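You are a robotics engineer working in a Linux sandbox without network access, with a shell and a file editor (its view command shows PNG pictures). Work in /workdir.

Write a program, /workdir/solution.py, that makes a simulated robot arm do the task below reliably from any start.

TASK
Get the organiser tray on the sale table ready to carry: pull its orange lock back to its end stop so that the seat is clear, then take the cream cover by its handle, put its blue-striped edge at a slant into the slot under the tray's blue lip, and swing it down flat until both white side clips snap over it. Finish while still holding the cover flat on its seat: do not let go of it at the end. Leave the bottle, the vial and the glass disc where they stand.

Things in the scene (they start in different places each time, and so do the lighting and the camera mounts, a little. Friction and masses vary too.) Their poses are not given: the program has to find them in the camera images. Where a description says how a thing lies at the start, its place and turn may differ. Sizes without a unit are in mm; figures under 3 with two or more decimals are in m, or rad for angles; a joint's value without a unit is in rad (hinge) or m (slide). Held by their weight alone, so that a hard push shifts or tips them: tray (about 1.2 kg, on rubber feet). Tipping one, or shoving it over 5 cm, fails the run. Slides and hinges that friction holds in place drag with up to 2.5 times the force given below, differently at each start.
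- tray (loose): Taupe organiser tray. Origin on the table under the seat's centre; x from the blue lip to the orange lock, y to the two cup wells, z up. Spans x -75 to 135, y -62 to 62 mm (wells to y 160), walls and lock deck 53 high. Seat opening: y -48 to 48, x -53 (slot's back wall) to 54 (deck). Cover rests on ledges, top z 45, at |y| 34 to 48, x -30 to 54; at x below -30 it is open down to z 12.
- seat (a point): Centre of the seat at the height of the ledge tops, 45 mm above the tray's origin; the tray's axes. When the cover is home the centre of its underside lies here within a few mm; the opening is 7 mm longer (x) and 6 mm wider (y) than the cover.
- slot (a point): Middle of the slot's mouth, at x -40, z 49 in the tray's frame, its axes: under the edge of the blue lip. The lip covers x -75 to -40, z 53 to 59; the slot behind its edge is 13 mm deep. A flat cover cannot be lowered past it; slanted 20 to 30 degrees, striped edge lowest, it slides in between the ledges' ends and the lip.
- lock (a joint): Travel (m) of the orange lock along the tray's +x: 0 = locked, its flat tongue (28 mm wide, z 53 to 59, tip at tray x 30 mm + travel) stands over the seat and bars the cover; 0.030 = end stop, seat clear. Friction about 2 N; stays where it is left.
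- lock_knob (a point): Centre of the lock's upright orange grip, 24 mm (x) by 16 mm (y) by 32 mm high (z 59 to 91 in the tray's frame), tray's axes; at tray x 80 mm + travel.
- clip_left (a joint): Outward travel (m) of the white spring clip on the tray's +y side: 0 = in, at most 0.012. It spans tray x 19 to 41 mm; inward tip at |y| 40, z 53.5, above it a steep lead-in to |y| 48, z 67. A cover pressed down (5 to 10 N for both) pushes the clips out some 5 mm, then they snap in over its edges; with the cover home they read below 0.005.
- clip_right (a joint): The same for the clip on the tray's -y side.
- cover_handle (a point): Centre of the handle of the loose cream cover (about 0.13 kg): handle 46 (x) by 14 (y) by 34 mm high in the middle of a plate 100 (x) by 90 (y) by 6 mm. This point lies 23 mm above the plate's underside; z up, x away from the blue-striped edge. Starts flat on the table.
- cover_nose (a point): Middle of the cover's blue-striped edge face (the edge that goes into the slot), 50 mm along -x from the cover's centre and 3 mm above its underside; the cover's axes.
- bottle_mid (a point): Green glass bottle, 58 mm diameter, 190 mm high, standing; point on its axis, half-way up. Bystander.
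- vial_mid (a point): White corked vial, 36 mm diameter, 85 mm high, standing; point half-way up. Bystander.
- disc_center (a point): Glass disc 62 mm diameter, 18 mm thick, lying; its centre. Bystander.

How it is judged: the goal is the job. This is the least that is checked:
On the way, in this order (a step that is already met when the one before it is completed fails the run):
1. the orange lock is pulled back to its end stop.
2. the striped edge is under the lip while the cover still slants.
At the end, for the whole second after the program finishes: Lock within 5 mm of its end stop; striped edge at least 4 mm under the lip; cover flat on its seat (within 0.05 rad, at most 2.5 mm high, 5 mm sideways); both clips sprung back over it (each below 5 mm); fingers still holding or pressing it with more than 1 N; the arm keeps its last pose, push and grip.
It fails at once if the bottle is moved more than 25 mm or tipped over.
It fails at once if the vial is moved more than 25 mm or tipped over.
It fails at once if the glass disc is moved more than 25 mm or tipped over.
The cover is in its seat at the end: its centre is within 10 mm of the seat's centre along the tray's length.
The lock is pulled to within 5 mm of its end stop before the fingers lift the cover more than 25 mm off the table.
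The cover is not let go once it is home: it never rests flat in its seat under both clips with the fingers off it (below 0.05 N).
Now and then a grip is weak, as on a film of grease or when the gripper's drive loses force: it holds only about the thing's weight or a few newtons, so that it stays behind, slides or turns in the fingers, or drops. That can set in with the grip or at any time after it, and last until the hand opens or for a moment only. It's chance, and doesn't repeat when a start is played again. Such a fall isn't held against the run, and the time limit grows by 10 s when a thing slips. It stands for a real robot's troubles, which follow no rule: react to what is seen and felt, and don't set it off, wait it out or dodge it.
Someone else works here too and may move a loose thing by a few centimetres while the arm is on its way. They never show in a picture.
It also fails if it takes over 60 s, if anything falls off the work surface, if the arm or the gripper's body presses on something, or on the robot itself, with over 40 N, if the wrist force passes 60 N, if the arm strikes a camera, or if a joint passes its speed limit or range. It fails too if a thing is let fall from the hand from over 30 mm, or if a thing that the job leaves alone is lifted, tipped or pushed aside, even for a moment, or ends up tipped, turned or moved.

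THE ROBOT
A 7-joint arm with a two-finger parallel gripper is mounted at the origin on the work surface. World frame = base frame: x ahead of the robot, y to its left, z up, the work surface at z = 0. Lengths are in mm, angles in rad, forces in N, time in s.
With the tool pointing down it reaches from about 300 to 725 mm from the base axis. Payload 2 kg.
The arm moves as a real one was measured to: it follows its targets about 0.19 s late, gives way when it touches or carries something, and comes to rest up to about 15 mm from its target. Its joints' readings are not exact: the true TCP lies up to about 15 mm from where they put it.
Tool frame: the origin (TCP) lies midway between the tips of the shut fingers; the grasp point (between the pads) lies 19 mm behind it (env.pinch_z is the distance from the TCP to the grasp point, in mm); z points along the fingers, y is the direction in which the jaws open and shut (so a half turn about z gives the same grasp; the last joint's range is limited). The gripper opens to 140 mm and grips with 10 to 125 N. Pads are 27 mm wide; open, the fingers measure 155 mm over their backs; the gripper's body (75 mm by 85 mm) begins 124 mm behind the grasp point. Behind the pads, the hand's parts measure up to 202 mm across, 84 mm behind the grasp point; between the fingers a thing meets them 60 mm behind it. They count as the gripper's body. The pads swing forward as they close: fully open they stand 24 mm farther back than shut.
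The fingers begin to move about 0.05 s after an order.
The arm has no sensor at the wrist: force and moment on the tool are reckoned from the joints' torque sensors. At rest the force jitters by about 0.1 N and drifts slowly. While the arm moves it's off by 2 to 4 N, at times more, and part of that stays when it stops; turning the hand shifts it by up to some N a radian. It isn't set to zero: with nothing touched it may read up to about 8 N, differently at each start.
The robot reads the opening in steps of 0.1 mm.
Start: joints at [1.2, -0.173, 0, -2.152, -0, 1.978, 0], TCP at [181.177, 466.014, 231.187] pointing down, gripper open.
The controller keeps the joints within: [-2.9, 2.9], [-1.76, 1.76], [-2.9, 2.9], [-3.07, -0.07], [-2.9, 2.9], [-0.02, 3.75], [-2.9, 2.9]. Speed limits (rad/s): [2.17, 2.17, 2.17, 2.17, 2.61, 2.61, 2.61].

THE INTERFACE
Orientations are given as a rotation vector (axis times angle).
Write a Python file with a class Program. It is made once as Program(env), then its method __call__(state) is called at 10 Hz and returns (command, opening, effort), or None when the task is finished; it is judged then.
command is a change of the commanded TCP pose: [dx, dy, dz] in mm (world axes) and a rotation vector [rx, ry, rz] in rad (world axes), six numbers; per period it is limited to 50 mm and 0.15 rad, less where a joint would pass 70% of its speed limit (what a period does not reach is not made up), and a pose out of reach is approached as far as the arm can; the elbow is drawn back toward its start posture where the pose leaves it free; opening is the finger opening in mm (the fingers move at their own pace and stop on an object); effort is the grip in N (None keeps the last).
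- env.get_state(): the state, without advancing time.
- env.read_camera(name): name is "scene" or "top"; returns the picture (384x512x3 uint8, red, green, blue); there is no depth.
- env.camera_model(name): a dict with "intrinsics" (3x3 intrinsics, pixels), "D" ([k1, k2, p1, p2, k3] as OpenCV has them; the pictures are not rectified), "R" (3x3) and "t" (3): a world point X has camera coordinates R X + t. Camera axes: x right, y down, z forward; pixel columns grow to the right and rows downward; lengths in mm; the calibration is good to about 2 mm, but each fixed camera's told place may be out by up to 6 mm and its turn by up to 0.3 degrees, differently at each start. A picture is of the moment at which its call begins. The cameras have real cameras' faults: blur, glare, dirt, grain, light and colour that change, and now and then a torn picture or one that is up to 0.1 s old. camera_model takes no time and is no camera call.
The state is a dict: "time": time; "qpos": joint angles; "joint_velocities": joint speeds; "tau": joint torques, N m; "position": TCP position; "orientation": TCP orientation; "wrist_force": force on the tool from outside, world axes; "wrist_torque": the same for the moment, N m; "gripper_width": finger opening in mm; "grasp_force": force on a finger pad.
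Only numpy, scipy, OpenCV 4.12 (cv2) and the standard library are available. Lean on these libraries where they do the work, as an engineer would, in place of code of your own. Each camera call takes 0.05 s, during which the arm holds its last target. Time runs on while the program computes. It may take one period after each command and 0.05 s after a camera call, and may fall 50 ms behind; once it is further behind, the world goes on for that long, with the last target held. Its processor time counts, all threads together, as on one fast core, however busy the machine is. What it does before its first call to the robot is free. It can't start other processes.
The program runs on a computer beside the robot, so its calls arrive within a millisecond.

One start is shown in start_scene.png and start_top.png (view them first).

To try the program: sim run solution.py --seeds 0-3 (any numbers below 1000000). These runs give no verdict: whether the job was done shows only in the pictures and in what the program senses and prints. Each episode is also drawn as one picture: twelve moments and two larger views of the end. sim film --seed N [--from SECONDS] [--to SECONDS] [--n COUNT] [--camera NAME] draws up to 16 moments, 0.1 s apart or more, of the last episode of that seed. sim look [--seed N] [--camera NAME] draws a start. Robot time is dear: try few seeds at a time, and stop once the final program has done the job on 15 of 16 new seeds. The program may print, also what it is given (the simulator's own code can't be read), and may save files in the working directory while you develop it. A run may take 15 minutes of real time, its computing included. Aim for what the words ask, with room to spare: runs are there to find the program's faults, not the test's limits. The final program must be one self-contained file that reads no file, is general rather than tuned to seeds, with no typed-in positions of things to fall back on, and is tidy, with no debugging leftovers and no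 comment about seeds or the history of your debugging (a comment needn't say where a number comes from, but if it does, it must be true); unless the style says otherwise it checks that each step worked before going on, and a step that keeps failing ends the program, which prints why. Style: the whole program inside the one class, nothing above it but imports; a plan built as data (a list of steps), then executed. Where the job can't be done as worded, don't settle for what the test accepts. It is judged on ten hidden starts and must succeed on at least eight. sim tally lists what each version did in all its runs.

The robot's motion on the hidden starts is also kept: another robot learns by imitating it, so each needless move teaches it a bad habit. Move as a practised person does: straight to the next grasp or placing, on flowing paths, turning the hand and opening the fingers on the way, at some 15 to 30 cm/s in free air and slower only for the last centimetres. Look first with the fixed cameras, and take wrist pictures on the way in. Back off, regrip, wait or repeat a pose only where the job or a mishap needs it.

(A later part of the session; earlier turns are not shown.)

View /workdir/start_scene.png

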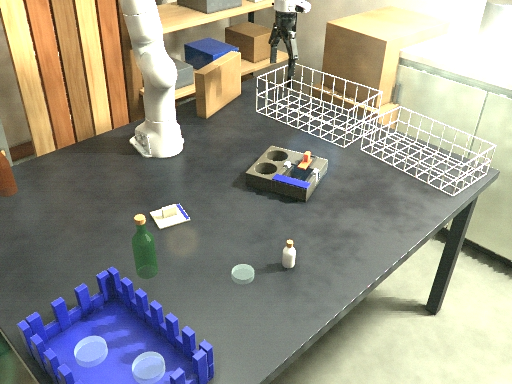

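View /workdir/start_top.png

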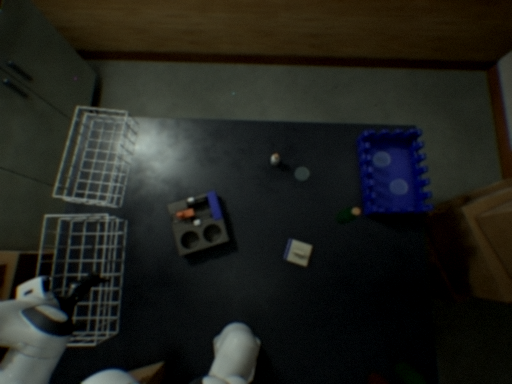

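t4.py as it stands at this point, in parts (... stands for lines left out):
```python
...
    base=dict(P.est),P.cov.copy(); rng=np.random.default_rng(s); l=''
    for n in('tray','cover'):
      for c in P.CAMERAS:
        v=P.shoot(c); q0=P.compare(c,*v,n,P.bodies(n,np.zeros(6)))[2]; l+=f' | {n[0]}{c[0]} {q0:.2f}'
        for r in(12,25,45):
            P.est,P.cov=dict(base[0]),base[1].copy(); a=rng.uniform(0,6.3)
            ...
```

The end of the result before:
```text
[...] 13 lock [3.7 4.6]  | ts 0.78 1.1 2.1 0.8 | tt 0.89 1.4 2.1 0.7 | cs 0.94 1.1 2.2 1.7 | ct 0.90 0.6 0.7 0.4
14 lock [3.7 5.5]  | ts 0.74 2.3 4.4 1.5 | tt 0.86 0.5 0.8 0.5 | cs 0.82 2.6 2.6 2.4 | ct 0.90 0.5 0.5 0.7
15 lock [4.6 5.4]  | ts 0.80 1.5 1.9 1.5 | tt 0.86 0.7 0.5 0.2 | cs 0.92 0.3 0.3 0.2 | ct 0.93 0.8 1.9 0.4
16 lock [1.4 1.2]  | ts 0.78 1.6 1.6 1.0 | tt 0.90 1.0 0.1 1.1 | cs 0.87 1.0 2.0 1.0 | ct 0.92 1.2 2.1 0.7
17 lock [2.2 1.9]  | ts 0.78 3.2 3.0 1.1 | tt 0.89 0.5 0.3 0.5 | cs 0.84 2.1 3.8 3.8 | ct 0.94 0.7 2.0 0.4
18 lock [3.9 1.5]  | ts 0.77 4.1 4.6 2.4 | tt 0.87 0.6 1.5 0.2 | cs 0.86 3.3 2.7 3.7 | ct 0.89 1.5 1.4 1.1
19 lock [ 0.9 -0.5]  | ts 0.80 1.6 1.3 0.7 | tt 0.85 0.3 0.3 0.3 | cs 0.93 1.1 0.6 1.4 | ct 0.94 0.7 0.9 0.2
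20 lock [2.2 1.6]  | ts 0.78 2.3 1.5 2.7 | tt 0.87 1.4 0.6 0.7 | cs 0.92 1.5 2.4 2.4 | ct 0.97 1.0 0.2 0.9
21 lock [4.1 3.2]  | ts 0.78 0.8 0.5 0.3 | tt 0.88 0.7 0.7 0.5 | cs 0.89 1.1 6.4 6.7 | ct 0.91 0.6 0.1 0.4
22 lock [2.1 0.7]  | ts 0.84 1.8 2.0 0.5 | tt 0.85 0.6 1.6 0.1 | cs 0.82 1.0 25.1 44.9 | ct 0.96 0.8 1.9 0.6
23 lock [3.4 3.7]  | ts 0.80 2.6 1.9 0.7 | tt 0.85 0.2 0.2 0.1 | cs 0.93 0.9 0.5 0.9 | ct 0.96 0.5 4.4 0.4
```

```bash
cd /workdir; python3 - <<'E'
s=open('solution.py').read()
def rep(a,b,n=1):
    global s
    assert s.count(a)>=1,a
    s=s.replace(a,b)
def cut(a,b,new):
    global s
    i=s.index(a); j=s.index(b,i) if b else len(s); s=s[:i]+new+s[j:]
cut("    # The plan, as","    # Grips, as",'''    # The plan, as (step, method, arguments). A method returns nothing when its check has passed,
    # else (what went wrong, the step or remedy to go on with, or None to give up).
    PLAN = [("find tray", "find", ("tray",)),
            ("find cover", "find", ("cover",)),
            ("reach lock", "reach", ("lock",)),
            ("grip lock", "grip", ("lock",)),
            ("pull lock", "pull_lock", ()),
            ("reach cover", "reach", ("cover",)),
            ("grip cover", "grip", ("cover",)),
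            ("carry cover", "carry_cover", ()),
            ("slide in", "slide_in", ()),
            ("swing down", "swing_down", ())]
    # Remedies for mishaps, as (remedy, method, arguments, the step that follows).
    REMEDIES = [("set cover down", "set_down", (), "reach cover"),
                ("look for cover", "look_for_cover", (), "reach cover"),
                ("back out", "back_out", (), "carry cover"),
                ("grip afresh", "grip_afresh", (), "slide in")]
    TRIES = 4

''')
cut("    def execute(self)","    # ---------------------------------------------------------------- geometry",'''    def execute(self):
        """Runs the plan."""
        following = [step[0] for step in self.PLAN[1:]] + [None]
        steps = {name: (method, arguments, then) for (name, method, arguments), then in zip(self.PLAN, following)}
        steps.update({name: rest for name, *rest in self.REMEDIES})
        failures = dict.fromkeys(steps, 0)
        self.step = self.PLAN[0][0]
        while self.step:
            method, arguments, then = steps[self.step]
            trouble = yield from getattr(self, method)(*arguments)
            if trouble:
                why, then = trouble
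                failures[self.step] += 1
                print(f"{self.state['time']:.1f} s, {self.step}: {why}")
                if then is None or failures[self.step] >= self.TRIES:
                    print(f"Stopped: '{self.step}' cannot be completed.")
                    return
            self.step = then
        print(f"Done after {self.state['time']:.1f} s: the cover is home and held.")

''')
rep('''        if state["time"] > self.TIME_LIMIT + self.extra_time:
            print("Stopped: out of time.")
            return None
''','')
rep('''self.commanded = self.pose(state["position"], state["orientation"])''','''self.commanded = self.pose(state["position"], state["orientation"])
            self.lookout = self.reading[:3, 3]''')
rep('''        self.misses = dict.fromkeys(self.est, 0)
''','''        self.misses = dict.fromkeys(self.est, 0)
        self.shades = {cam: {} for cam in self.CAMERAS}
''')
rep('''"cover": ((0, 0, 12), 14, 90)''','''"cover": ((0, 0, 12), 14, 80)''')
rep('''self.loosen("lock", (2,''','''self.loosen("lock", (4,''')
# learned shades
rep('''"""A picture of bodies in their nominal colours."""''','''"""A picture of bodies in the shades this camera last saw on them, else in their nominal colours."""''')
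rep('''paints = np.array([self.PAINT[p[1]] for p in patches], np.float32)''','''paints = np.array([self.shades[cam].get(p, self.PAINT[p[1]]) for p in patches], np.float32)''')
rep('''np.zeros(6), None''','''np.zeros(6), None, {}''')
cut("        return J.T @ J / noise","    def features",'''        quality = 1 - (miss**2).sum() / ((y**2).sum() + 1)
        area = share.reshape(-1, n)[used].sum(0)
        shades = {p: colours[i] - colours[0] + self.PAINT["table"] for i, p in enumerate(patches) if own[i] and area[i] > 8}
        return J.T @ J / noise, J.T @ (miss * np.sqrt(weight)).ravel() / noise, quality, shades

''')
rep('''the share of
        the picture's detail that the model explains, and the likeness to the body's own paints.''','''the share of
        the picture's detail that the model explains (None if the body is hidden), and its patches' shades.''')
rep("information, gradient, quality = self","information, gradient, quality, shades = self")
rep("return information, evidence, quality","return information, evidence, quality, shades")
rep("information, evidence, quality = self.fit(cam, view, name, loose, self.first_guess(cam, view, name, loose))","guess = self.first_guess(cam, view, name, loose)\n        information, evidence, quality, shades = self.fit(cam, view, name, loose, guess)")
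rep('''        self.update(H, information, evidence, noise)
''','''        self.update(H, information, evidence, noise)
        if name in self.OUTLINE and name not in self.parent and quality > self.GOOD_FIT[name] + 0.12:
            self.shades[cam].update(shades)
''')
rep('''def search(self, name, pictures, centre, reach, yaws):
        """Best match of a body lying on the table, within reach of centre: (pose, score)."""''','''def search(self, name, pictures, centre, reach, yaws, floor=0):
        """Best match of a body lying level at the height `floor`, within reach of centre: (pose, score)."""''')
rep("[0, 0, level]","[0, 0, floor + level]"); rep("self.pose((*centre, 0)","self.pose((*centre, floor)"); rep("self.pose((*xy, 0)","self.pose((*xy, floor)")
cut("    def refind(","    # ------------------------------------------------------------------ motion",'''    def adopt(self, name, T, sigmas, views):
        """Puts a loose body at a new pose if the pictures bear that out. Returns whether they do."""
        saved = dict(self.est), dict(self.parent), self.cov.copy(), self.offsets.copy()
        self.place(name, T, sigmas)
        found = [self.observe(cam, views[cam], name) for cam in sorted(views, reverse=True) * len(views)]
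        if not any(found[-len(views):]):
            self.est, self.parent, self.cov, self.offsets = saved
            return False
        self.misses[name] = 0
        return True

    def refind(self, name, views, reach, swing):
        """Searches the table round the last known pose of a thing that has moved."""
        T = self.where(name)
        T, score = self.search(name, views, self.apply(T, self.OUTLINE[name][0])[:2], reach,
                               self.heading(T) + np.radians(np.arange(-swing, swing + 1, 8)))
        return score > 0.35 and self.adopt(name, T, self.LYING, views)

    def look(self, cam=None):
        """Takes one picture and follows everything that shows in it."""
        self.looks += 1
        cam = cam or ("top" if self.looks % 3 == 0 else "scene")
        view = self.shoot(cam)
        for name in ("tray", "lock", "cover") + (("hand",) if cam == "scene" else ()):
            found = self.observe(cam, view, name)
            if found is False and name in self.OUTLINE and name not in self.parent:
                found = self.refind(name, {cam: view}, 72, 24)
            if found is not None:
                self.misses[name] = 0 if found else self.misses[name] + 1
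            if found is False and self.parent.get(name) == "hand":
                self.loosen(name, self.SLACK["held"])

''')
rep("error = np.array([np.interp(self.state[\"time\"] - self.LAG, times, axis) for axis in past.T])",
    "due = self.state[\"time\"] - self.LAG + np.linspace(-0.1, 0.1, 9)\n        error = np.array([np.interp(due, times, axis).mean() for axis in past.T])")
cut("    def arc(","    @staticmethod\n    def ease",'''    def arc(self, start, goal, turn, up):
        """A path that rises from the start, crosses over, and comes down on the goal against the direction `up`.

        Returns, for each of its points: the way so far, the position, the share of the turn made, and the top speed.
        """
        u = np.linspace(0, 1, 151)[:, None]
        a, b = start[:3, 3], goal[:3, 3]
        rise = min(45 + np.linalg.norm((b - a)[:2]) + 100 * turn, max(75, self.CRUISE_HEIGHT - b[2]))
        over_b = b + rise * np.array(up)
        over_a = np.r_[a[:2], max(a[2], min(over_b[2], self.CRUISE_HEIGHT))]
        if a[2] > self.CRUISE_HEIGHT:   # already clear of everything
            over_a += (over_b - over_a) * (0.25, 0.25, 0)
        path = sum(comb(5, k) * u**k * (1 - u)**(5 - k) * p for k, p in enumerate((a, over_a, over_a, over_b, over_b, b)))
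        share = self.ease(np.clip((u[:, 0] - 0.1) / 0.76, 0, 1))
        paces = np.linalg.norm(np.diff(path, axis=0), axis=1), np.diff(share) * turn * self.SPEED / self.TURN_RATE
        way = np.r_[0, np.cumsum(np.linalg.norm(paces, 6, axis=0) + 1e-6)]
        bend = np.linalg.norm(np.gradient(np.gradient(path, way, axis=0), way, axis=0), axis=1)
        speed = np.minimum(np.sqrt(self.ACCELERATION / (bend + 1e-6)), self.END_SPEED + self.EASE_IN * (way[-1] - way))
        braking = np.minimum.accumulate((speed**2 + 2 * self.ACCELERATION * way)[::-1])[::-1]
        return way, path, share, np.minimum(self.SPEED, np.sqrt(braking - 2 * self.ACCELERATION * way))

    def travel(self, aim, entry, tolerance, retry, watch=lambda: None, up=(0, 0, 1)):
        """Arcs over to the pose aim(), which may change on the way.

        The last `entry` mm are only begun when the hand is within `tolerance` sideways. Returns the
        trouble that watch() reports, or its own with `retry` as the step to go on with.
        """
        start, goal = self.reference, self.as_read(aim())
        turn = self.turn_to(goal)
        index, speed, left, deadline = 0.0, 0.0, np.inf, self.state["time"] + 10
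        while self.state["time"] < deadline:
            if left < 160 or self.state["time"] > self.shot_time + 0.22:
                self.look()
            if trouble := watch():
                return trouble
            dt, latest = self.period(), self.as_read(aim())
            miss, shift = self.gap(latest, self.reading)[:3], self.gap(latest, goal)
            above, aside = -miss @ up, np.linalg.norm(np.cross(miss, up))
            low = left < 60 and above < entry + 8
            if low and above < entry and np.linalg.norm(shift[:3]) > 10:
                return "the goal has moved", retry
            if not low:
                self.tare = np.array(self.state["wrist_force"])
            elif self.force()[2] > 6:
                return None if above < 5 else ("met something on the way down", retry)
            if left < 0.01 and above < 4:
                return None
            goal = self.moved(goal, shift / max(1, np.linalg.norm(shift[:3]) / (100 * dt)))
            rest = self.gap(goal, self.pose(turn=(0, 0, turn)) @ start)[3:]
            way, path, share, limit = self.arc(start, goal, np.hypot(turn, np.linalg.norm(rest)), up)
            done = np.interp(index, np.arange(len(way)), way)
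            speed = min(speed + self.ACCELERATION * dt, np.interp(done + speed * dt / 2, way, limit))
            waiting = left > entry - 1 and aside > tolerance
            done = min(done + speed * dt, max(done, way[-1] - entry * waiting))
            index, left = np.interp(done, way, np.arange(len(way))), way[-1] - done
            turned = np.interp(done, way, share)
            reference = self.pose(turn=turned * rest) @ self.pose(turn=(0, 0, turned * turn)) @ start
            reference[:3, 3] = [np.interp(done, way, axis) for axis in path.T]
            yield self.servo(reference)
        return "the arm did not get there", retry

''')
cut("    def hand_for(",None,'''    def slanted(self, slant, depth, lift):
        """The cover's pose in the tray's frame: its edge `depth` past the ledges' ends, `lift` clear of them."""
        return self.pose(self.LEDGE_END, (0, -slant, 0)) @ self.pose((50 - depth, 0, lift))

    def seating(self):
        """The cover's slant, depth, lift (see slanted) and sideways offset as now estimated."""
        T = self.relative("cover", "tray")
        x, y, z = self.apply(np.linalg.inv(T), self.LEDGE_END)
        return np.arcsin(T[2, 0]), x + 50, -z, -y

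    def hand_for(self, slant, depth, lift, hold=None):
        """The hand's pose that puts the cover, held at `hold`, at a slanted pose."""
        hold = self.est["cover"] if hold is None else hold
        return self.where("tray") @ self.slanted(slant, depth, lift) @ np.linalg.inv(hold)

    def hooked(self):
        """Whether the striped edge is in the seat and under the lip."""
        x, y, z = self.apply(self.relative("cover", "tray"), (-50, 0, 3))
        return -58 < x < -38 and abs(y) < 8 and 25 < z < 53

    def find(self, name):
        """Searches the whole work area for the tray or the cover."""
        views = {cam: self.shoot(cam) for cam in self.CAMERAS}
        for cam in ("top", "scene"):
            T, score = self.search(name, {cam: views[cam]}, *self.WORK_AREA, np.radians(np.arange(0, 360, 12)))
            if name == "cover":
                T, _ = self.search(name, views, T[:2, 3], 24, self.quarter_turns(T))
            if score > 0.45 and self.adopt(name, T, self.LYING, views):
                return None
        yield self.servo(self.reference)
        return f"the {name} is not to be seen", self.step

    def quarter_turns(self, T):
        """Headings that the nearly square cover is easily mistaken between."""
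        return self.heading(T) + np.radians([a + b for a in range(0, 360, 90) for b in (-4, 4)])

    def reach(self, name):
        """Brings the open fingers down on both sides of the lock's knob or the cover's handle."""
        def turning(grasp):
            goal = self.where(name) @ grasp
            turn = self.turn_to(goal)
            cost = abs(turn) + 10 * max(0, abs(self.joint_seven(goal[:3, 3], turn)) - 2.5)
            seat = self.where("tray")
            onward = (self.heading(seat) - self.heading(self.where(name)) + np.pi) % (2 * np.pi) - np.pi
            return cost + min(abs(t) + 100 * max(0, abs(self.joint_seven(seat[:3, 3], turn + t)) - 2.4)
                              for t in onward + 2 * np.pi * np.arange(-1, 2))

        def watch():
            if name == "cover" and self.est["lock"][0, 3] < self.LOCK_TRAVEL - 4.5:
                return "the lock is not at its end stop", "reach lock"
            if name == "cover" and self.misses["cover"] >= 6:
                return "the cover is out of sight", "look for cover"

        point, _, self.effort = self.GRIPS[name]
        self.grasp = min((self.pose(point, (np.pi, 0, 0)), self.pose(point, (0, np.pi, 0))), key=turning)
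        yield from self.let_go()
        return (yield from self.travel(lambda: self.where(name) @ self.grasp, 30, 9, self.step, watch,
                                       self.where(name)[:3, 2]))

    def let_go(self):
        self.opening = self.OPENING
        if "cover" in self.parent:
            T = self.where("cover")
            if T[2, 3] < 8:
                self.place("cover", self.pose((*T[:2, 3], 0), (0, 0, self.heading(T))), self.LYING)
            else:
                self.place("cover", T, self.NUDGED)
        for _ in range(4):
            if self.state["gripper_width"] < 19:
                yield self.servo(self.reference)

    def grip(self, name):
        self.opening = 0
        for _ in range(8):
            width = self.state["gripper_width"]
            yield self.servo(self.reference, give=0.5)
            if width < self.OPENING - 5 and width - self.state["gripper_width"] < 4:
                break
        if abs(self.state["gripper_width"] - self.GRIPS[name][1] + 1) > 4.5:
            return f"the fingers closed to {self.state['gripper_width']:.0f} mm", f"reach {name}"
        # The pads have centred the thing between them.
        inside, free = np.linalg.inv(self.grasp), np.inf
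        if name == "lock":
            self.loosen("tray", (0.3, 0.5, 0, 0, 0, 0.003))
            self.constrain("hand", "lock", self.grasp, (free, 1, free, free, free, free))
            return None
        self.loosen("cover", (0.5, 4, 0, 0, 0, 0.04))
        self.constrain("cover", "hand", inside, (free, 0.3, free, free, free, 0.004))
        self.look("scene")
        if self.where("cover")[2, 3] < 1:
            self.clear_spot = self.where("cover")
        self.attach_cover()
        self.loosen("cover", (0.3, 0.3, 0.3, 0.02, 0.005, 0))
        self.constrain("cover", "hand", inside, (free, 0.3, free, 0.004, free, free))
        self.first_hold, self.weak_since = self.est["cover"], None
        return None

    def pull_lock(self):
        """Draws the knob along the tray until its end stop is felt."""
        start, free_bias = self.relative("hand", "tray"), self.bias
        needed = self.LOCK_TRAVEL - self.est["lock"][0, 3]
        came = drag = 0.0

        def at_stop():
            nonlocal came, drag
            step = self.relative("hand", "tray")[0, 3] - start[0, 3] - came
            came += step
            self.est["lock"][0, 3] = min(self.est["lock"][0, 3] + step, self.LOCK_TRAVEL)
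            self.loosen("lock", (1.5, 0, 0, 0, 0, 0))
            resistance = -self.force() @ self.where("tray")[:3, 0]
            if came < needed - 5:
                drag = max(drag, resistance)
            return came > needed + 3 or came > needed - 5 and resistance > drag + 2

        def aim(s):
            return self.where("tray") @ self.pose((s * (needed + 8), 0, 0)) @ start

        if not (yield from self.glide(aim, 0.9, give=0.3, until=at_stop)):
            yield from self.glide(lambda s: aim(1), 0.6, give=0.3, until=at_stop)
        self.settle(free_bias)
        if self.est["lock"][0, 3] < self.LOCK_TRAVEL - 3:
            return f"the lock has only come {self.est['lock'][0, 3]:.0f} mm", "reach lock"

    def settle(self, bias):
        """Stops pushing: the hand's present pose becomes the reference."""
        self.bias, self.reference = bias, self.reading
        self.history = [(t, self.reading) for t, _ in self.history]

    def dropped(self):
        if self.state["gripper_width"] < 7:
            return "the cover has slipped out", "look for cover"

    def slipping(self):
        """Whether the grip has lost its force, or the cover has slid or turned far in it."""
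        now = self.state["time"]
        self.weak_since = (self.weak_since or now) if self.state["grasp_force"] < 0.3 * self.effort else None
        slip = self.log(np.linalg.inv(self.first_hold) @ self.est["cover"])
        return (bool(self.weak_since) and (now > self.weak_since + 0.25 or self.where("cover")[2, 3] < 15)
                or np.linalg.norm(slip[:3]) > 12 or np.linalg.norm(slip[3:]) > 0.3)

    def carry_cover(self):
        def watch():
            return self.dropped() or self.slipping() and ("the grip is giving way", "set cover down")

        if self.hooked():
            return None
        return (yield from self.travel(lambda: self.hand_for(self.SLANT, -2, 4), 9, 2.5, "back out", watch))

    def slide_in(self):
        """Moves the cover along its slant until the striped edge is deep under the lip."""
        def aim(s):
            return self.hand_for(self.SLANT, first + s * (self.DEPTH + 1 - first), 3 - 1.5 * s, hold)

        def deep():
            return self.dropped() or self.seating()[1] > self.DEPTH - 2.5

        first, hold, self.free_bias = self.seating()[1], self.est["cover"], self.bias
        yield from self.glide(aim, 0.7, give=0.6, until=self.dropped)
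        yield from self.glide(lambda s: aim(1), 0.9, give=0.6, until=deep)
        slant, depth, lift, _ = self.seating()
        if not (self.hooked() and depth > self.DEPTH - 4.5 and slant > 0.2):
            remedy = "grip afresh" if self.slipping() and lift < 5 and depth > 8 else "back out"
            return self.dropped() or (f"the edge is only {depth:.0f} mm past the ledges", remedy)

    def swing_down(self):
        """Pivots the cover on the ledges' ends and presses it past the clips."""
        def aim(s):
            return self.hand_for((1 - s) * first, self.DEPTH, 1 - 2 * s, hold)

        def home():
            slant, depth, lift, aside = self.seating()
            return abs(slant) < 0.035 and abs(lift) < 3 and depth > 15 and abs(aside) < 5

        first, hold = self.seating()[0], self.est["cover"]
        yield from self.glide(aim, 1.1, give=0.6, push=lambda s: (0, 0, -12 * s * s), until=self.dropped)
        yield from self.glide(lambda s: aim(1), 0.6, give=0.6, push=lambda s: (0, 0, -15), until=self.dropped)
        if not home():
            yield from self.glide(lambda s: aim(1), 1.5, give=0.6, push=lambda s: (0, 0, -15 - 10 * s),
                                  until=lambda: self.dropped() or home())
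        if not home():
            return self.dropped() or ("the cover does not lie flat", "grip afresh" if self.slipping() else "back out")

    # ---------------------------------------------------------------- remedies

    def back_out(self):
        """Draws the striped edge out of the slot and off the tray's walls."""
        self.settle(self.bias * (1, 1, 0, 1, 1, 1))
        slant, depth, lift, _ = self.seating()
        if self.hooked():
            yield from self.glide(lambda s: self.hand_for(slant + s * (self.SLANT - slant), depth, 2), 0.8, give=0.6)
            yield from self.glide(lambda s: self.hand_for(self.SLANT, depth - s * (depth + 2), 3), 0.7, give=0.6)
        self.loosen("hand", (2, 2, 2, 0, 0, 0))
        return self.dropped()

    def grip_afresh(self):
        """Lets the cover rest in the slot, and takes its handle again."""
        self.settle(self.free_bias)
        yield from self.let_go()
        yield from self.glide(lambda s: self.where("cover") @ self.grasp, 1.2, give=0.3)
        return (yield from self.grip("cover"))

    def set_down(self):
        """Puts the cover back where it lay, so that it can be gripped anew."""
        quarters = np.round((self.heading(self.where("cover")) - self.heading(self.clear_spot)) / (np.pi / 2))
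        spot = self.clear_spot @ self.pose(turn=(0, 0, quarters * np.pi / 2))
        if self.where("cover")[2, 3] < 15:
            self.settle(self.bias)
            yield from self.glide(lambda s: self.clear_spot @ np.linalg.inv(self.first_hold), 0.5, give=0.3)
            return self.dropped()
        hold = self.est["cover"]
        yield from self.travel(lambda: spot @ np.linalg.inv(self.est["cover"]), 25, 10, None, self.dropped)
        return self.dropped()

    def look_for_cover(self):
        """Finds the cover after a fall: on the table below, or else anywhere, with the arm out of the way."""
        T = self.where("cover")
        self.place("cover", self.pose((*T[:2, 3], 0), (0, 0, self.heading(T))), self.LYING)
        self.opening = self.OPENING
        for _ in range(4):
            yield self.servo(self.reference)
        if self.refind("cover", {"scene": self.shoot("scene")}, 140, 40) and self.clear_of_tray():
            return None
        above = self.pose(self.lookout, (0, 0, self.heading(self.reference))) @ self.pose(turn=(np.pi, 0, 0))
        yield from self.travel(lambda: above, 0, 20, None)
        views = {cam: self.shoot(cam) for cam in self.CAMERAS}
        T, _ = self.search("cover", {"top": views["top"]}, *self.WORK_AREA, np.radians(np.arange(0, 360, 12)), 25)
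        T, _ = max((self.search("cover", views, T[:2, 3], 32, self.quarter_turns(T), floor) for floor in range(0, 61, 12)),
                   key=lambda match: match[1])
        if not self.adopt("cover", T, self.TUMBLED, views) or self.where("cover")[2, 2] < 0.7:
            return "the cover is not to be seen with its handle up", None

    def clear_of_tray(self):
        x, y, _ = self.relative("cover", "tray")[:3, 3]
        return not (-120 < x < 180 and -107 < y < 205)
''')
rep("    LYING = (10, 10, 0, 0, 0, 0.1)\n","    LYING, TUMBLED, NUDGED = (10, 10, 0, 0, 0, 0.1), (8, 8, 8, 0.25, 0.25, 0.15), (2, 2, 4, 0.03, 0.15, 0.03)\n")
rep("    CRUISE_HEIGHT = 140\n","    CRUISE_HEIGHT = 140\n    WORK_AREA = ((500, -40), 360)   # middle and half width of the part of the table that is searched\n")
rep("END_SPEED, EASE_IN = 20.0, 1.8","END_SPEED, EASE_IN = 22.0, 2.0")
rep("        self.looks = 0\n","        self.looks = 0\n        self.step = None\n")
open('solution.py','w').write(s)
E
sed -i 's/P.bodies(n,np.zeros(6)))\[2\]/&/' t4.py; python3 t4.py | sed -n '7p;18p;22,23p'; ./go.sh 2-3;  python3 show.py 2 | cut -c1-225
```

```text
6 lock [1.8 0.4]  | ts 0.85 2.4 2.3 1.6 | tt 0.89 0.4 0.5 0.8 | cs 0.84 1.8 1.4 1.1 | ct 0.96 0.9 1.1 0.4
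17 lock [2.5 2.1]  | ts 0.78 3.3 3.0 1.2 | tt 0.89 0.4 0.3 0.6 | cs 0.84 2.0 4.0 1.9 | ct 0.94 0.9 2.2 0.7
21 lock [4.5 3.4]  | ts 0.78 0.9 2.6 0.2 | tt 0.88 0.8 0.7 0.6 | cs 0.89 1.2 1.7 2.0 | ct 0.91 0.6 0.2 0.5
22 lock [3. 1.]  | ts 0.84 1.8 1.6 0.9 | tt 0.85 0.7 1.2 0.0 | cs 0.86 1.2 1.1 1.2 | ct 0.96 0.8 1.1 0.9
seed 2: ran (19.16 s, 0.61 s of it while the program computed)
  peaks : {'wrist_N': 9.33, 'joint_speed': 0.52}; upsets: ['cover was moved 19 mm at 7.9 s']
    Done after 17.8 s: the cover is home and held.
seed 3: ran (13.5 s, 0.7 s of it while the program computed)
  peaks : {'wrist_N': 11.5, 'joint_speed': 0.36}; upsets: ['cover was moved 25 mm at 9.5 s']
    3.8 s, reach lock: met something on the way down
    5.8 s, grip lock: the fingers closed to 0 mm
    7.9 s, grip lock: the fingers closed to 0 mm
    10.1 s, grip lock: the fingers closed to 0 mm
    12.1 s, grip lock: the fingers closed to 0 mm
    Stopped: 'grip lock' cannot be completed.
seed 2 drawn, picture: /workdir/pics/film_31_2.png
seed 3 drawn, picture: /workdir/pics/film_31_3.png
2 run

 0.00 reach l [181 465 230] e [  0.0   0.0   0.0  -0.0  -0.0   0.0] F [  0.0   0.0   0.0] w140 g0 lock 0.0 he [  0.0   0.0   0.0] 734ms tt90 st80 tt90 st80 tc92 sc90 tc92 sc89
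 0.86 reach l [181 465 230] e [ -0.1  -0.5   0.0  -0.0  -0.0   0.0] F [  0.0   0.0   0.0] w130 g0 lock 1.6 he [  0.0   0.0   0.0] 75ms st80 sl79 sc93 sh44
 1.01 reach l [188 462 230] e [ -1.7  -5.1   0.5  -0.1  -0.1   0.4] F [  0.0   0.0   0.0] w93 g0 lock 1.6 he [  0.0   0.0   0.0] 3ms 
 1.11 reach l [200 456 229] e [ -3.3  -8.3   1.1  -0.3  -0.1   0.5] F [  0.0   0.0   0.0] w68 g0 lock 1.9 he [  0.0   0.0   0.0] 69ms st80 sl78 sc92 sh34
 1.26 reach l [231 439 227] e [ -2.9  -3.9   1.4  -0.4  -0.3   0.7] F [  0.0   0.0   0.0] w46 g0 lock 1.9 he [  0.0   0.0   0.0] 3ms 
 1.36 reach l [253 425 225] e [ -1.1  -1.4   0.4  -0.4  -0.5   0.6] F [  0.0   0.0   0.0] w46 g0 lock 2.7 he [  0.0   0.0   0.0] 47ms tt90 tl81 tc92
 1.51 reach l [291 400 221] e [  3.0   2.3  -2.0  -0.5  -0.4   0.7] F [  0.0   0.0   0.0] w46 g0 lock 2.7 he [  0.0   0.0   0.0] 2ms 
 1.61 reach l [313 386 218] e [  4.6   1.8  -3.9  -0.4  -0.0   0.5] F [  0.0   0.0   0.0] w46 g0 lock 2.6 he [ -1.3  -2.2  -3.2] 75ms st80 sl78 sc92 sh45
 1.76 reach l [345 367 209] e [  5.4  -0.8  -4.4  -0.3   0.4   0.4] F [  0.0   0.0   0.0] w46 g0 lock 2.6 he [ -1.5  -2.1  -3.2] 4ms 
 1.86 reach l [365 356 201] e [  5.3  -4.0  -2.6  -0.2   0.5   0.1] F [  0.0   0.0   0.0] w46 g0 lock 2.5 he [ -1.6  -1.6  -3.1] 63ms st80 sl78 sc92 sh49
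 2.01 reach l [399 337 188] e [  6.8  -5.2   1.1   0.3   0.2  -0.1] F [  0.0   0.0   0.0] w46 g0 lock 2.5 he [ -1.7  -1.6  -3.2] 3ms 
 2.11 reach l [422 325 180] e [  6.7  -4.5   1.5   0.6  -0.1  -0.3] F [  0.0   0.0   0.0] w46 g0 lock 2.6 he [ -2.0  -1.7  -3.3] 47ms tt90 tl85 tc92
 2.26 reach l [459 306 169] e [  5.7  -2.1   0.5   0.7  -0.4  -0.2] F [  0.0   0.0   0.0] w46 g0 lock 2.5 he [ -2.7  -1.3  -4.2] 70ms st79 sl77 sc92 sh61
 2.41 reach l [492 290 158] e [  3.9   0.5  -0.5   0.4  -0.3  -0.1] F [  0.0   0.0   0.0] w46 g0 lock 2.5 he [ -3.0  -1.0  -4.9] 76ms st79 sl77 sc94 sh57
 2.56 reach l [521 276 145] e [  1.9   0.5  -0.8   0.1  -0.2  -0.0] F [  0.0   0.0   0.0] w46 g0 lock 2.6 he [ -3.1  -0.9  -4.9] 37ms tt92 tl87 tc90
 2.71 reach l [543 265 131] e [  1.2   1.7   0.7  -0.1  -0.3   0.0] F [  0.0   0.0   0.0] w46 g0 lock 2.5 he [ -4.5   0.7  -6.3] 69ms st80 sl80 sc93 sh75
 2.86 reach l [556 258 117] e [  1.0   2.8   1.9  -0.0  -0.5  -0.0] F [  0.0   0.0   0.0] w46 g0 lock 2.5 he [ -6.1   2.4  -7.3] 67ms st80 sl79 sc91 sh80
 3.01 reach l [563 255 105] e [ -0.3   2.4   3.1   0.0  -0.6  -0.1] F [  0.1   0.1  -0.9] w46 g0 lock 2.8 he [ -6.2   2.4  -7.3] 40ms tt90 tl77 tc92
 3.16 reach l [566 253 101] e [ -1.8   1.1   3.9  -0.1  -0.5  -0.2] F [ -0.2   0.2  -0.1] w46 g0 lock 2.8 he [ -7.5   3.9  -9.0] 90ms st79 sl81 sc92 sh83
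 3.31 reach l [568 254 100] e [ -3.6   1.3  -1.2   0.0  -0.2  -0.2] F [ -0.5   0.1   0.6] w46 g0 lock 2.7 he [ -8.2   4.8  -9.8] 78ms st80 sl82 sc93 sh81
 3.46 reach l [571 252  96] e [ -4.3   2.4  -5.1   0.1  -0.0  -0.2] F [  0.1  -0.5   0.6] w46 g0 lock 3.0 he [ -8.2   4.8  -9.8] 39ms tt85 tl77 tc92
 3.61 reach l [572 249  90] e [ -3.1   3.0  -4.0   0.1  -0.0  -0.1] F [ -0.3  -0.9   1.4] w46 g0 lock 2.9 he [ -8.7   5.3  -9.9] 67ms st82 sl86 sc93 sh75
 3.76 reach l [571 248  82] e [ -1.4   2.4  -1.0  -0.0  -0.0   0.0] F [ -0.4  -0.1   1.2] w46 g0 lock 2.9 he [ -8.8   5.3 -10.1] 84ms st81 sl84 sc91 sh82
 3.91 grip lo [570 247  77] e [ -1.0   0.7   2.6  -0.2   0.0   0.0] F [  0.1  -0.1   1.5] w46 g0 lock 3.1 he [ -9.0   5.2 -10.1] 33ms tt83 tl80 tc92
 4.06 grip lo [569 248  75] e [ -2.1  -0.7   3.5  -0.3   0.1   0.0] F [ -0.2  -0.5   1.6] w36 g0 lock 3.1 he [ -9.0   5.2 -10.1] 3ms 
 4.16 grip lo [565 251  76] e [ -4.6  -5.2   1.8  -0.8   0.2  -0.1] F [ -3.0   0.7  -0.9] w14 g40 lock 3.1 he [ -9.1   5.2 -10.0] 2ms 
 4.26 pull lo [565 251  76] e [ -3.4  -4.5   3.4  -0.8   0.3  -0.1] F [ -0.0   3.3   3.9] w14 g40 lock 2.2 he [ -5.2   1.1  -6.4] 71ms st77 sl73 sc93 sh65
 4.41 pull lo [565 251  76] e [ -3.4  -4.6   3.4  -0.9   0.4  -0.0] F [ -0.5   3.0   3.8] w14 g40 lock 2.0 he [ -5.0   0.8  -6.2] 69ms st76 sl74 sc92 sh65
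 4.56 pull lo [565 251  76] e [ -1.0  -4.5   2.9  -0.9   0.5  -0.0] F [ -1.7   2.5   3.9] w14 g40 lock 3.3 he [ -4.9   0.8  -6.1] 48ms tt91 tl88 tc92
 4.71 pull lo [565 251  76] e [  4.4  -3.8   2.0  -0.5   0.3  -0.0] F [ -4.3   2.4   3.3] w14 g40 lock 5.0 he [ -4.8   0.6  -6.1] 63ms st76 sl67 sc92 sh67
 4.86 pull lo [566 253  76] e [ 10.5  -3.1   0.6  -0.1  -0.0  -0.0] F [ -5.0   0.7   0.5] w14 g39 lock 6.2 he [ -4.7   0.4  -6.1] 83ms st76 sl75 sc92 sh72
 5.01 pull lo [569 261  76] e [ 10.6  -1.4   0.0   0.3   0.0  -0.3] F [ -4.8   1.5   0.6] w14 g39 lock 9.4 he [ -4.7   0.3  -6.2] 67ms tt90 tl90 tc92
 5.16 pull lo [572 273  76] e [  5.9  -0.4  -0.3   0.5   0.2  -0.4] F [ -5.0   1.5   1.3] w14 g39 lock 24.1 he [ -4.7   0.1  -6.4] 59ms st77 sl74 sc92 sh54
 5.31 pull lo [575 284  76] e [  2.6   0.1   0.4   0.4   0.1  -0.1] F [ -5.2   3.2   4.4] w14 g40 lock 29.5 he [ -4.7   0.0  -6.6] 64ms st78 sl65 sc92 sh74
 5.46 pull lo [579 291  76] e [ -0.3   1.2  -0.3   0.4   0.0   0.1] F [ -4.7   3.5   2.1] w14 g39 lock 27.1 he [ -4.7  -0.0  -6.6] 89ms tt88 tl84 tc93
 5.61 pull lo [580 292  76] e [ -1.9   1.8  -0.4   0.2  -0.0   0.0] F [ -5.3   4.1   1.4] w14 g39 lock 29.3 he [ -4.7  -0.1  -6.8] 72ms st79 sl67 sc92 sh70
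 5.76 pull lo [582 295  76] e [  0.3   1.9  -0.2   0.2  -0.1   0.5] F [ -5.7   3.2   2.0] w14 g39 lock 28.6 he [ -4.7  -0.0  -6.9] 64ms st82 sl76 sc93 sh72
 5.91 pull lo [584 298  76] e [  0.7   2.0  -0.0   0.3  -0.1   0.7] F [ -5.4   3.5   2.3] w14 g39 lock 26.3 he [ -4.7  -0.1  -7.0] 47ms tt85 tl64 tc92
 6.06 reach c [585 300  76] e [  0.0   0.0   0.0   0.0   0.0   0.0] F [ -5.5   3.5   1.7] w14 g39 lock 28.2 he [ -4.7  -0.1  -7.0] 2ms 
 6.16 reach c [586 303  76] e [ -3.1   0.4   0.4  -0.0   0.1  -0.4] F [  0.0   0.0   0.0] w22 g0 lock 27.8 he [ -4.7  -0.1  -7.2] 70ms st79 sl70 sc93 sh75
 6.31 reach c [587 305  75] e [ -5.7   0.4   1.8  -0.0   0.2  -0.5] F [  0.0   0.0   0.0] w46 g0 lock 27.8 he [ -4.7  -0.1  -7.2] 3ms 
 6.41 reach c [588 303  76] e [ -4.1   2.4   5.2   0.0   0.3  -0.3] F [  0.0   0.0   0.0] w46 g0 lock 28.1 he [ -4.7   0.0  -7.4] 73ms st79 sl87 sc93 sh84
 6.56 reach c [594 301  86] e [ -4.9   8.0   9.5   0.6   0.9   0.2] F [  0.0   0.0   0.0] w46 g0 lock 28.1 he [ -4.6   0.1  -7.5] 3ms 
 6.66 reach c [595 298  96] e [ -7.6   9.7   8.7   0.8   1.2   0.5] F [  0.0   0.0   0.0] w46 g0 lock 27.9 he [ -4.5   0.0  -7.5] 40ms tt83 tl61 tc93
 6.81 reach c [593 284 115] e [-10.1   9.0   2.3   0.7   1.1   0.8] F [  0.0   0.0   0.0] w46 g0 lock 27.9 he [ -4.3   0.2  -7.5] 3ms 
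 6.91 reach c [590 266 125] e [-11.9   7.6  -1.7   0.5   0.9   0.6] F [  0.0   0.0   0.0] w46 g0 lock 28.0 he [ -4.4   0.4  -7.4] 67ms st81 sl65 sc93 sh89
 7.06 reach c [583 225 134] e [ -8.1   6.6  -4.2   0.2   0.5   0.7] F [  0.0   0.0   0.0] w46 g0 lock 28.0 he [ -4.3   0.6  -7.3] 3ms 
 7.16 reach c [577 194 136] e [ -2.7   5.2  -4.0  -0.2   0.1   0.5] F [  0.0   0.0   0.0] w46 g0 lock 27.9 he [ -4.6   0.7  -7.2] 72ms st80 sl61 sc92 sh90
 7.31 reach c [565 146 136] e [  6.8   0.0  -1.9  -1.1  -0.4   0.6] F [  0.0   0.0   0.0] w46 g0 lock 27.9 he [ -4.7   0.9  -6.9] 3ms 
 7.41 reach c [558 119 135] e [  8.5  -3.5  -1.1  -1.4  -0.6   0.4] F [  0.0   0.0   0.0] w46 g0 lock 28.0 he [ -4.8   1.0  -6.8] 31ms tt91 tl-- tc92
 7.56 reach c [550  80 135] e [  6.4  -5.9  -0.3  -1.2  -0.3   0.3] F [  0.0   0.0   0.0] w46 g0 lock 28.0 he [ -4.8   1.1  -6.7] 3ms 
 7.66 reach c [548  58 134] e [  2.8  -6.0  -0.4  -0.8  -0.1   0.0] F [  0.0   0.0   0.0] w46 g0 lock 27.9 he [ -4.9   1.3  -6.8] 77ms st79 sl70 sc92 sh78
 7.81 reach c [544  19 132] e [  0.3  -5.1  -0.3  -0.4   0.1   0.1] F [  0.0   0.0   0.0] w46 g0 lock 27.9 he [ -4.8   1.5  -6.7] 3ms 
 7.91 reach c [541  -6 131] e [ -0.7  -4.4  -0.6  -0.2   0.2  -0.1] F [  0.0   0.0   0.0] w46 g0 lock 27.9 he [ -5.2   1.3  -6.5] 91ms st79 sl68 sc93 sh66
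 8.06 reach c [536 -49 127] e [  1.0  -3.4  -0.7  -0.1   0.2   0.1] F [  0.0   0.0   0.0] w46 g0 lock 28.2 he [ -5.2   1.6  -6.5] 56ms tt90 tl63 tc90
 8.21 reach c [530 -87 122] e [  3.9  -4.7  -2.8   0.1   0.2  -0.1] F [  0.0   0.0   0.0] w46 g0 lock 28.1 he [ -5.2   2.1  -6.8] 73ms st80 sl68 sc91 sh75
 8.36 reach c [ 528 -126  115] e [  4.3  -9.8  -7.2   0.5  -0.1  -0.4] F [  0.0   0.0   0.0] w46 g0 lock 28.1 he [ -5.8   2.9  -7.6] 80ms st80 sl71 sc92 sh86
 8.51 reach c [ 528 -153   99] e [  4.7 -12.9  -6.7   0.5  -0.3  -0.5] F [  0.0   0.0   0.0] w46 g0 lock 28.4 he [ -5.8   2.9  -7.6] 43ms tt88 tl62 tc--
 8.66 reach c [ 531 -166   78] e [  3.2  -9.9  -2.9   0.2  -0.4  -0.4] F [  0.0   0.0   0.0] w46 g0 lock 28.3 he [ -6.7   3.9  -8.0] 79ms st80 sl72 sc92 sh91
 8.81 reach c [ 536 -170   57] e [  1.1  -5.0   1.9  -0.2  -0.4  -0.5] F [ -0.3  -0.9  -0.7] w46 g0 lock 28.2 he [ -7.5   4.4  -8.2] 72ms st81 sl74 sc90 sh92
 8.96 reach c [ 541 -172   45] e [ -1.0  -0.7   6.1  -0.5  -0.5  -0.5] F [  1.2  -0.6  -1.0] w46 g0 lock 28.4 he [ -7.5   4.3  -8.2] 40ms tt88 tl63 tc--
 9.11 reach c [ 544 -173   39] e [ -1.8   2.3   4.1  -0.3  -0.4  -0.4] F [  1.5  -0.2  -0.0] w46 g0 lock 28.3 he [ -7.3   4.3  -8.7] 80ms st78 sl71 sc85 sh93
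 9.26 reach c [ 545 -175   36] e [ -0.5   3.6  -0.7  -0.1  -0.2  -0.2] F [  0.8  -0.2  -0.5] w46 g0 lock 28.3 he [ -7.4   4.5  -9.2] 67ms st79 sl72 sc87 sh92
 9.41 reach c [ 545 -177   32] e [  1.1   4.1  -3.5  -0.0  -0.1  -0.1] F [  0.8   0.1   0.2] w46 g0 lock 28.4 he [ -7.3   4.5  -9.2] 43ms tt89 tl64 tc--
 9.56 reach c [ 545 -177   28] e [  1.5   3.7  -3.5   0.0  -0.0  -0.1] F [ -0.0   0.3   0.6] w46 g0 lock 28.4 he [ -7.4   4.5  -9.5] 63ms st80 sl72 sc83 sh86
 9.71 grip co [ 544 -176   23] e [  0.8   2.4  -0.7  -0.0  -0.0  -0.1] F [  0.4   0.0   0.7] w46 g0 lock 28.3 he [ -7.7   4.5  -9.8] 75ms st81 sl75 sc83 sh83
 9.86 grip co [ 543 -175   20] e [ -0.3   1.3   1.4  -0.1   0.1  -0.2] F [  0.6   0.2   0.3] w36 g0 lock 28.3 he [ -7.7   4.6  -9.7] 2ms 
 9.96 grip co [ 543 -175   20] e [ -1.3   2.3   5.5  -0.1   0.1  -0.2] F [ -0.9   2.5   7.5] w12 g45 lock 28.3 he [ -7.7   4.6  -9.7] 2ms 
10.06 carry c [ 544 -174   20] e [ -1.2   1.5   1.5   0.0   0.2  -0.2] F [  0.0   0.0   0.0] w11 g79 seat [ -0.0 -268.3 -44.7 -93.4] ih [  3.6   0.2  11.9  -0.1] 73ms st81 sl75 sc79 sh61
10.21 carry c [ 544 -175   20] e [ -1.1   1.5   1.8   0.0   0.3  -0.1] F [  0.0   0.0   0.0] w11 g79 seat [ -0.1 -268.5 -43.9 -93.0] ih [  3.6   0.2  11.9  -0.1] 3ms 
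10.31 carry c [ 544 -175   21] e [ -1.0   2.0   5.4   0.1   0.4  -0.1] F [  0.0   0.0   0.0] w11 g79 seat [ -0.3 -269.0 -41.4 -91.4] ih [  4.4   0.3  12.6   0.1] 85ms st81 sl76 sc79 sh62
10.46 carry c [ 548 -175   28] e [ -1.3   5.7  12.9   0.8   0.5  -0.2] F [  0.0   0.0   0.0] w11 g79 seat [ -0.1 -269.9 -34.6 -88.4] ih [  4.4   0.3  12.6   0.1] 3ms 
10.56 carry c [ 549 -174   40] e [ -1.0   6.3  16.7   0.8   0.5  -0.4] F [  0.0   0.0   0.0] w11 g79 seat [ -0.3 -269.2 -21.8 -84.5] ih [  4.9   0.3  12.8   0.3] 78ms st81 sl74 sc81 sh53
10.71 carry c [ 550 -168   71] e [ -1.4   6.9  10.3   0.8   0.5  -0.5] F [  0.0   0.0   0.0] w11 g79 seat [ -0.7 -267.7  11.1 -64.5] ih [  4.9   0.3  12.8   0.3] 3ms 
10.81 carry c [ 549 -163   90] e [ -0.5   5.7   1.5   0.9   0.5  -0.7] F [  0.0   0.0   0.0] w11 g79 seat [ -1.3 -265.8  33.2 -37.9] ih [  4.9   0.3  12.8   0.3] 38ms tt89 tl62 tc--
10.96 carry c [ 546 -153  112] e [  2.2   2.9  -7.4   0.8   0.1  -1.5] F [  0.0   0.0   0.0] w11 g79 seat [ -2.2 -256.7  58.8   6.6] ih [  4.9   0.3  12.8   0.3] 4ms 
11.06 carry c [ 545 -146  120] e [  5.0   1.7  -9.1   0.7  -0.3  -1.7] F [  0.0   0.0   0.0] w11 g79 seat [ -2.8 -247.0  68.0  37.3] ih [  5.3   0.3  12.8   0.4] 76ms st81 sl72 sc88 sh77
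11.21 carry c [ 545 -134  124] e [  7.2   1.7  -5.0   0.4  -1.0  -1.6] F [  0.0   0.0   0.0] w11 g79 seat [ -3.4 -224.0  73.1  83.7] ih [  5.3   0.3  12.8   0.4] 3ms 
11.31 carry c [ 546 -124  124] e [  6.4   2.4  -0.7   0.3  -1.1  -1.3] F [  0.0   0.0   0.0] w11 g79 seat [ -4.1 -201.8  75.3 110.8] ih [  5.5   0.3  12.7   0.5] 72ms st80 sl72 sc76 sh73
11.46 carry c [ 549 -105  124] e [  3.4   3.5   4.1   0.1  -0.8  -0.9] F [  0.0   0.0   0.0] w11 g79 seat [ -5.3 -160.0  80.3 144.9] ih [  5.5   0.3  12.7   0.5] 4ms 
11.56 carry c [550 -93 126] e [  1.9   3.8   5.0   0.0  -0.6  -0.5] F [  0.0   0.0   0.0] w11 g79 seat [ -5.9 -131.2  85.0 160.9] ih [  5.5   0.3  12.7   0.5] 39ms tt89 tl59 tc--
11.71 carry c [551 -75 132] e [  0.8   3.4   2.9   0.1  -0.4  -0.3] F [  0.0   0.0   0.0] w11 g79 seat [ -6.6 -86.6  94.1 175.4] ih [  5.5   0.3  12.7   0.5] 3ms 
11.81 carry c [551 -63 137] e [  0.6   2.6   0.5   0.2  -0.2   0.0] F [  0.0   0.0   0.0] w11 g79 seat [ -6.8 -57.0 100.4 178.5] ih [  5.6   0.2  12.6   0.4] 77ms st81 sl66 sc83 sh81
11.96 carry c [551 -45 143] e [  0.5   1.2  -2.1   0.3  -0.2  -0.1] F [  0.0   0.0   0.0] w11 g79 seat [ -6.6 -17.0 107.5 176.0] ih [  5.6   0.2  12.6   0.4] 3ms 
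12.06 carry c [550 -34 145] e [  0.5   0.3  -2.6   0.3  -0.1   0.1] F [  0.0   0.0   0.0] w11 g79 seat [ -6.1   6.7 110.1 169.2] ih [  5.2   0.3  12.3   0.4] 68ms st80 sl67 sc83 sh55
12.21 carry c [549 -15 147] e [  0.2  -1.4  -1.4   0.1  -0.1  -0.1] F [  0.0   0.0   0.0] w11 g79 seat [ -4.8  36.9 111.5 153.8] ih [  5.2   0.3  12.3   0.4] 3ms 
12.31 carry c [549  -3 147] e [  0.0  -2.3  -0.3  -0.1  -0.1   0.0] F [  0.0   0.0   0.0] w11 g79 seat [ -3.6  53.7 111.8 141.6] ih [  5.2   0.3  12.3   0.4] 37ms tt90 tl64 tc--
12.46 carry c [549  16 148] e [ -0.1  -3.3   0.7  -0.4  -0.1  -0.2] F [  0.0   0.0   0.0] w11 g79 seat [ -1.4  73.7 111.6 119.4] ih [  5.2   0.3  12.3   0.4] 4ms 
12.56 carry c [549  28 149] e [ -0.1  -3.9   0.6  -0.6  -0.1  -0.1] F [  0.0   0.0   0.0] w11 g79 seat [  0.5  83.4 112.3 103.0] ih [  5.2   0.2  12.3   0.2] 60ms st77 sl65 sc80 sh27
12.71 carry c [549  47 151] e [ -0.1  -5.0  -0.2  -0.8  -0.1  -0.4] F [  0.0   0.0   0.0] w11 g79 seat [  3.3  91.2 112.0  77.4] ih [  5.2   0.2  12.3   0.2] 3ms 
12.81 carry c [550  59 153] e [  0.1  -4.9  -0.9  -0.8  -0.0  -0.2] F [  0.0   0.0   0.0] w11 g79 seat [  5.4  93.8 112.0  61.0] ih [  5.2   0.2  12.3   0.1] 59ms st76 sl67 sc73 sh50
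12.96 carry c [552  77 154] e [ -0.2  -3.5  -1.1  -0.5  -0.1  -0.3] F [  0.0   0.0   0.0] w11 g79 seat [  8.1  93.4 108.7  36.3] ih [  5.2   0.2  12.3   0.1] 3ms 
13.06 carry c [554  89 154] e [ -0.2  -2.6  -0.9  -0.3  -0.0  -0.1] F [  0.0   0.0   0.0] w11 g79 seat [ 10.0  90.0 105.6  21.9] ih [  5.2   0.2  12.3   0.1] 38ms tt79 tl56 tc--
13.21 carry c [555 108 154] e [ -0.3  -2.4  -0.6  -0.0  -0.1  -0.2] F [  0.0   0.0   0.0] w11 g79 seat [ 13.0  78.5  99.8   3.2] ih [  5.2   0.2  12.3   0.1] 3ms 
13.31 carry c [556 120 154] e [ -0.2  -2.5  -0.7  -0.0  -0.1  -0.0] F [  0.0   0.0   0.0] w11 g79 seat [ 15.2  68.4  96.6  -6.0] ih [  5.6   0.2  12.6   0.0] 68ms st78 sl68 sc78 sh52
13.46 carry c [556 138 154] e [  0.3  -3.1  -1.6   0.1  -0.1  -0.2] F [  0.0   0.0   0.0] w11 g79 seat [ 18.4  49.7  90.1 -14.9] ih [  5.8   0.1  12.9  -0.0] 68ms st80 sl66 sc82 sh61
13.61 carry c [557 153 154] e [  0.7  -4.1  -3.3   0.2  -0.0   0.1] F [  0.0   0.0   0.0] w11 g79 seat [ 21.1  31.8  83.8 -17.6] ih [  5.8   0.1  12.9  -0.0] 29ms tt92 tl-- tc--
13.76 carry c [558 168 153] e [  2.4  -4.1  -4.7   0.4  -0.0  -0.4] F [  0.0   0.0   0.0] w11 g79 seat [ 23.5  15.2  75.9 -15.6] ih [  5.7   0.1  13.0  -0.0] 74ms st81 sl70 sc82 sh81
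13.91 carry c [560 182 148] e [  1.2  -3.4  -3.6   0.2   0.1   0.2] F [  0.0   0.0   0.0] w11 g79 seat [ 25.4   1.4  64.8 -10.4] ih [  5.8   0.1  13.2  -0.1] 85ms st82 sl67 sc82 sh76
14.06 carry c [561 193 140] e [ -0.1  -2.9  -0.4  -0.3   0.1   0.8] F [  0.0   0.0   0.0] w11 g79 seat [ 26.4  -6.7  52.2  -3.6] ih [  5.8   0.1  13.2  -0.1] 31ms tt89 tl-- tc--
14.21 carry c [562 201 132] e [ -0.1  -2.6   2.1  -0.5   0.0   1.0] F [  0.0   0.0   0.0] w11 g79 seat [ 26.8  -9.8  40.9   1.1] ih [  5.8   0.1  13.3  -0.1] 71ms st78 sl70 sc89 sh87
14.36 carry c [564 206 123] e [  0.4  -1.6   1.6  -0.5   0.0   1.0] F [  0.0   0.0   0.0] w11 g79 seat [ 26.9 -10.2  30.5   2.1] ih [  5.7   0.1  13.4  -0.1] 70ms st82 sl74 sc89 sh86
14.51 carry c [565 208 114] e [  0.5  -0.8   0.8  -0.7  -0.0   1.4] F [  0.0   0.0   0.0] w11 g79 seat [ 26.9  -8.5  21.4   2.4] ih [  5.7   0.1  13.4  -0.1] 30ms tt87 tl-- tc--
14.66 carry c [566 209 107] e [  0.1  -0.3   0.3  -0.8  -0.1   1.5] F [  0.8  -0.1   0.5] w11 g79 seat [ 26.8  -6.5  14.5   2.4] ih [  5.7   0.0  13.4  -0.2] 78ms st83 sl72 sc85 sh85
14.81 carry c [566 210 102] e [ -0.3   0.2  -0.3  -0.6  -0.0   1.2] F [  0.3   0.5  -0.1] w11 g79 seat [ 26.9  -5.0   9.5   1.5] ih [  5.6   0.0  13.4  -0.2] 83ms st83 sl80 sc86 sh86
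14.96 slide i [567 210  98] e [ -0.1   1.0  -0.3  -0.3   0.1   0.6] F [  0.4   0.6   0.2] w11 g79 seat [ 27.0  -2.9   4.9  -0.0] ih [  5.6   0.0  13.5  -0.2] 99ms tt-- tl-- tc-- st82 sl82 sc86 sh86
15.16 slide i [567 210  95] e [ -0.2   1.5   0.3  -0.2   0.1   0.2] F [  0.5   1.3   0.3] w11 g79 seat [ 27.1  -2.4   3.6  -0.4] ih [  5.6   0.0  13.5  -0.2] 75ms st83 sl83 sc85 sh86
15.31 slide i [567 210  95] e [ -2.9   0.9  -0.7  -0.1   0.2   0.1] F [  0.7   0.8   0.5] w11 g79 seat [ 27.1  -1.9   2.8  -0.4] ih [  5.6   0.0  13.5  -0.2] 24ms tt-- tl-- tc--
15.46 slide i [566 208  92] e [ -6.1  -0.1  -1.2   0.1   0.2  -0.0] F [  1.1   0.6   1.0] w11 g79 seat [ 27.2   0.9   1.2   0.2] ih [  5.6   0.0  13.6  -0.2] 74ms st82 sl81 sc87 sh88
15.61 slide i [564 203  88] e [ -6.0  -0.7  -0.8   0.1   0.1  -0.1] F [  1.4   1.0   0.8] w11 g79 seat [ 27.2   7.7   0.1   1.2] ih [  5.5   0.0  13.6  -0.3] 74ms st82 sl78 sc86 sh89
15.76 slide i [562 195  84] e [ -3.2  -0.3  -0.2   0.0   0.0   0.0] F [  0.6   1.2   0.2] w11 g79 seat [ 27.1  16.5   0.3   0.9] ih [  5.5   0.0  13.6  -0.3] 29ms tt86 tl-- tc--
15.91 swing d [562 190  82] e [  0.7   1.1   0.1   0.1   0.1   0.1] F [  2.2   1.7   0.5] w11 g79 seat [ 27.2  21.3   0.9  -0.2] ih [  5.5  -0.0  13.7  -0.3] 136ms st75 sl63 sc83 sh86 st77 sl65 sc81 sh86
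16.11 swing d [562 190  82] e [  0.5   1.0  -0.3   0.1   0.2   0.1] F [  1.9   1.8   0.6] w11 g79 seat [ 27.2  21.3   0.9  -0.2] ih [  5.5  -0.0  13.7  -0.3] 28ms tt92 tl-- tc--
16.26 swing d [562 191  82] e [  1.0  -1.1  -2.1   0.2   1.0  -0.3] F [  1.9  -0.4  -0.2] w11 g79 seat [ 26.1  21.4   0.7   0.4] ih [  5.5  -0.0  13.7  -0.4] 69ms st77 sl66 sc83 sh84
16.41 swing d [560 194  80] e [ -0.7  -2.8  -3.9   0.2   1.2  -0.5] F [  0.0  -0.0  -0.1] w11 g79 seat [ 22.7  20.7   0.4   2.5] ih [  5.5  -0.0  13.7  -0.4] 72ms st79 sl66 sc83 sh87
16.56 swing d [560 197  78] e [ -1.4  -4.2  -5.3   0.4   0.8  -0.4] F [  0.0  -0.5   1.2] w11 g79 seat [ 17.8  19.9   0.6   3.8] ih [  5.5  -0.0  13.7  -0.4] 30ms tt93 tl-- tc--
16.71 swing d [564 200  76] e [ -2.4  -0.7  -6.8   1.1   0.6  -0.2] F [ -0.9   1.1   2.5] w11 g79 seat [ 12.7  19.2   0.7   1.1] ih [  5.4  -0.0  13.7  -0.4] 64ms st78 sl60 sc77 sh82
16.86 swing d [565 202  73] e [ -3.2  -0.4  -7.7   1.0   0.7  -0.0] F [ -1.2   1.4   3.0] w11 g79 seat [  8.2  18.5   0.1   1.1] ih [  5.4  -0.1  13.8  -0.4] 60ms st75 sl66 sc74 sh78
17.01 swing d [565 203  68] e [ -2.9  -0.9  -4.5   0.5   0.8  -0.0] F [ -1.0   1.4   7.5] w11 g80 seat [  4.3  18.7  -2.1   1.9] ih [  5.4  -0.1  13.8  -0.4] 29ms tt82 tl-- tc--
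17.16 swing d [565 204  66] e [ -2.9   0.6  -3.0  -0.1   0.6   0.1] F [ -0.9   3.7   9.2] w11 g80 seat [  1.5  18.3  -2.5   1.8] ih [  5.3  -0.1  13.8  -0.4] 72ms st75 sl79 sc81 sh81
17.31 swing d [565 204  66] e [ -2.4   0.9  -4.4  -0.3   0.2   0.1] F [ -0.5   4.4   7.1] w11 g80 seat [  0.3  18.3  -2.1   1.8] ih [  5.3  -0.1  13.9  -0.4] 71ms st75 sl79 sc80 sh79
17.46 swing d [565 204  66] e [ -2.3   1.0  -4.4  -0.4   0.1   0.1] F [ -0.1   4.7   6.9] w11 g80 seat [  0.1  19.3  -0.9   0.4] ih [  5.3  -0.1  13.9  -0.4] 33ms tt72 tl-- tc74
17.61 swing d [565 204  66] e [ -2.7   1.1  -3.8  -0.4   0.1   0.1] F [ -0.2   4.9   7.6] w11 g80 seat [  0.1  19.1  -1.0   0.5] ih [  5.2  -0.1  13.9  -0.4] 72ms st75 sl75 sc77 sh83
Traceback (most recent call last):
  File "/workdir/show.py", line 13, in <module>
    x='seat %s'%(np.array(l['seat'])*[57.3,1,1,1])+' ih %s'%(np.r_[l['inhand'][:3,3],np.degrees(np.arcsin(l['inhand'][2,0]))]) if l['step'][:3] in('car','sli','swi','pre') else 'lock %.1f he %s'%(l['lock'],l['w']['hand'][:3,3]-l['reading'][:3,3])
                                                                                                                                  ~~~~~~~~~^^^^
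TypeError: 'NoneType' object is not subscriptable
```

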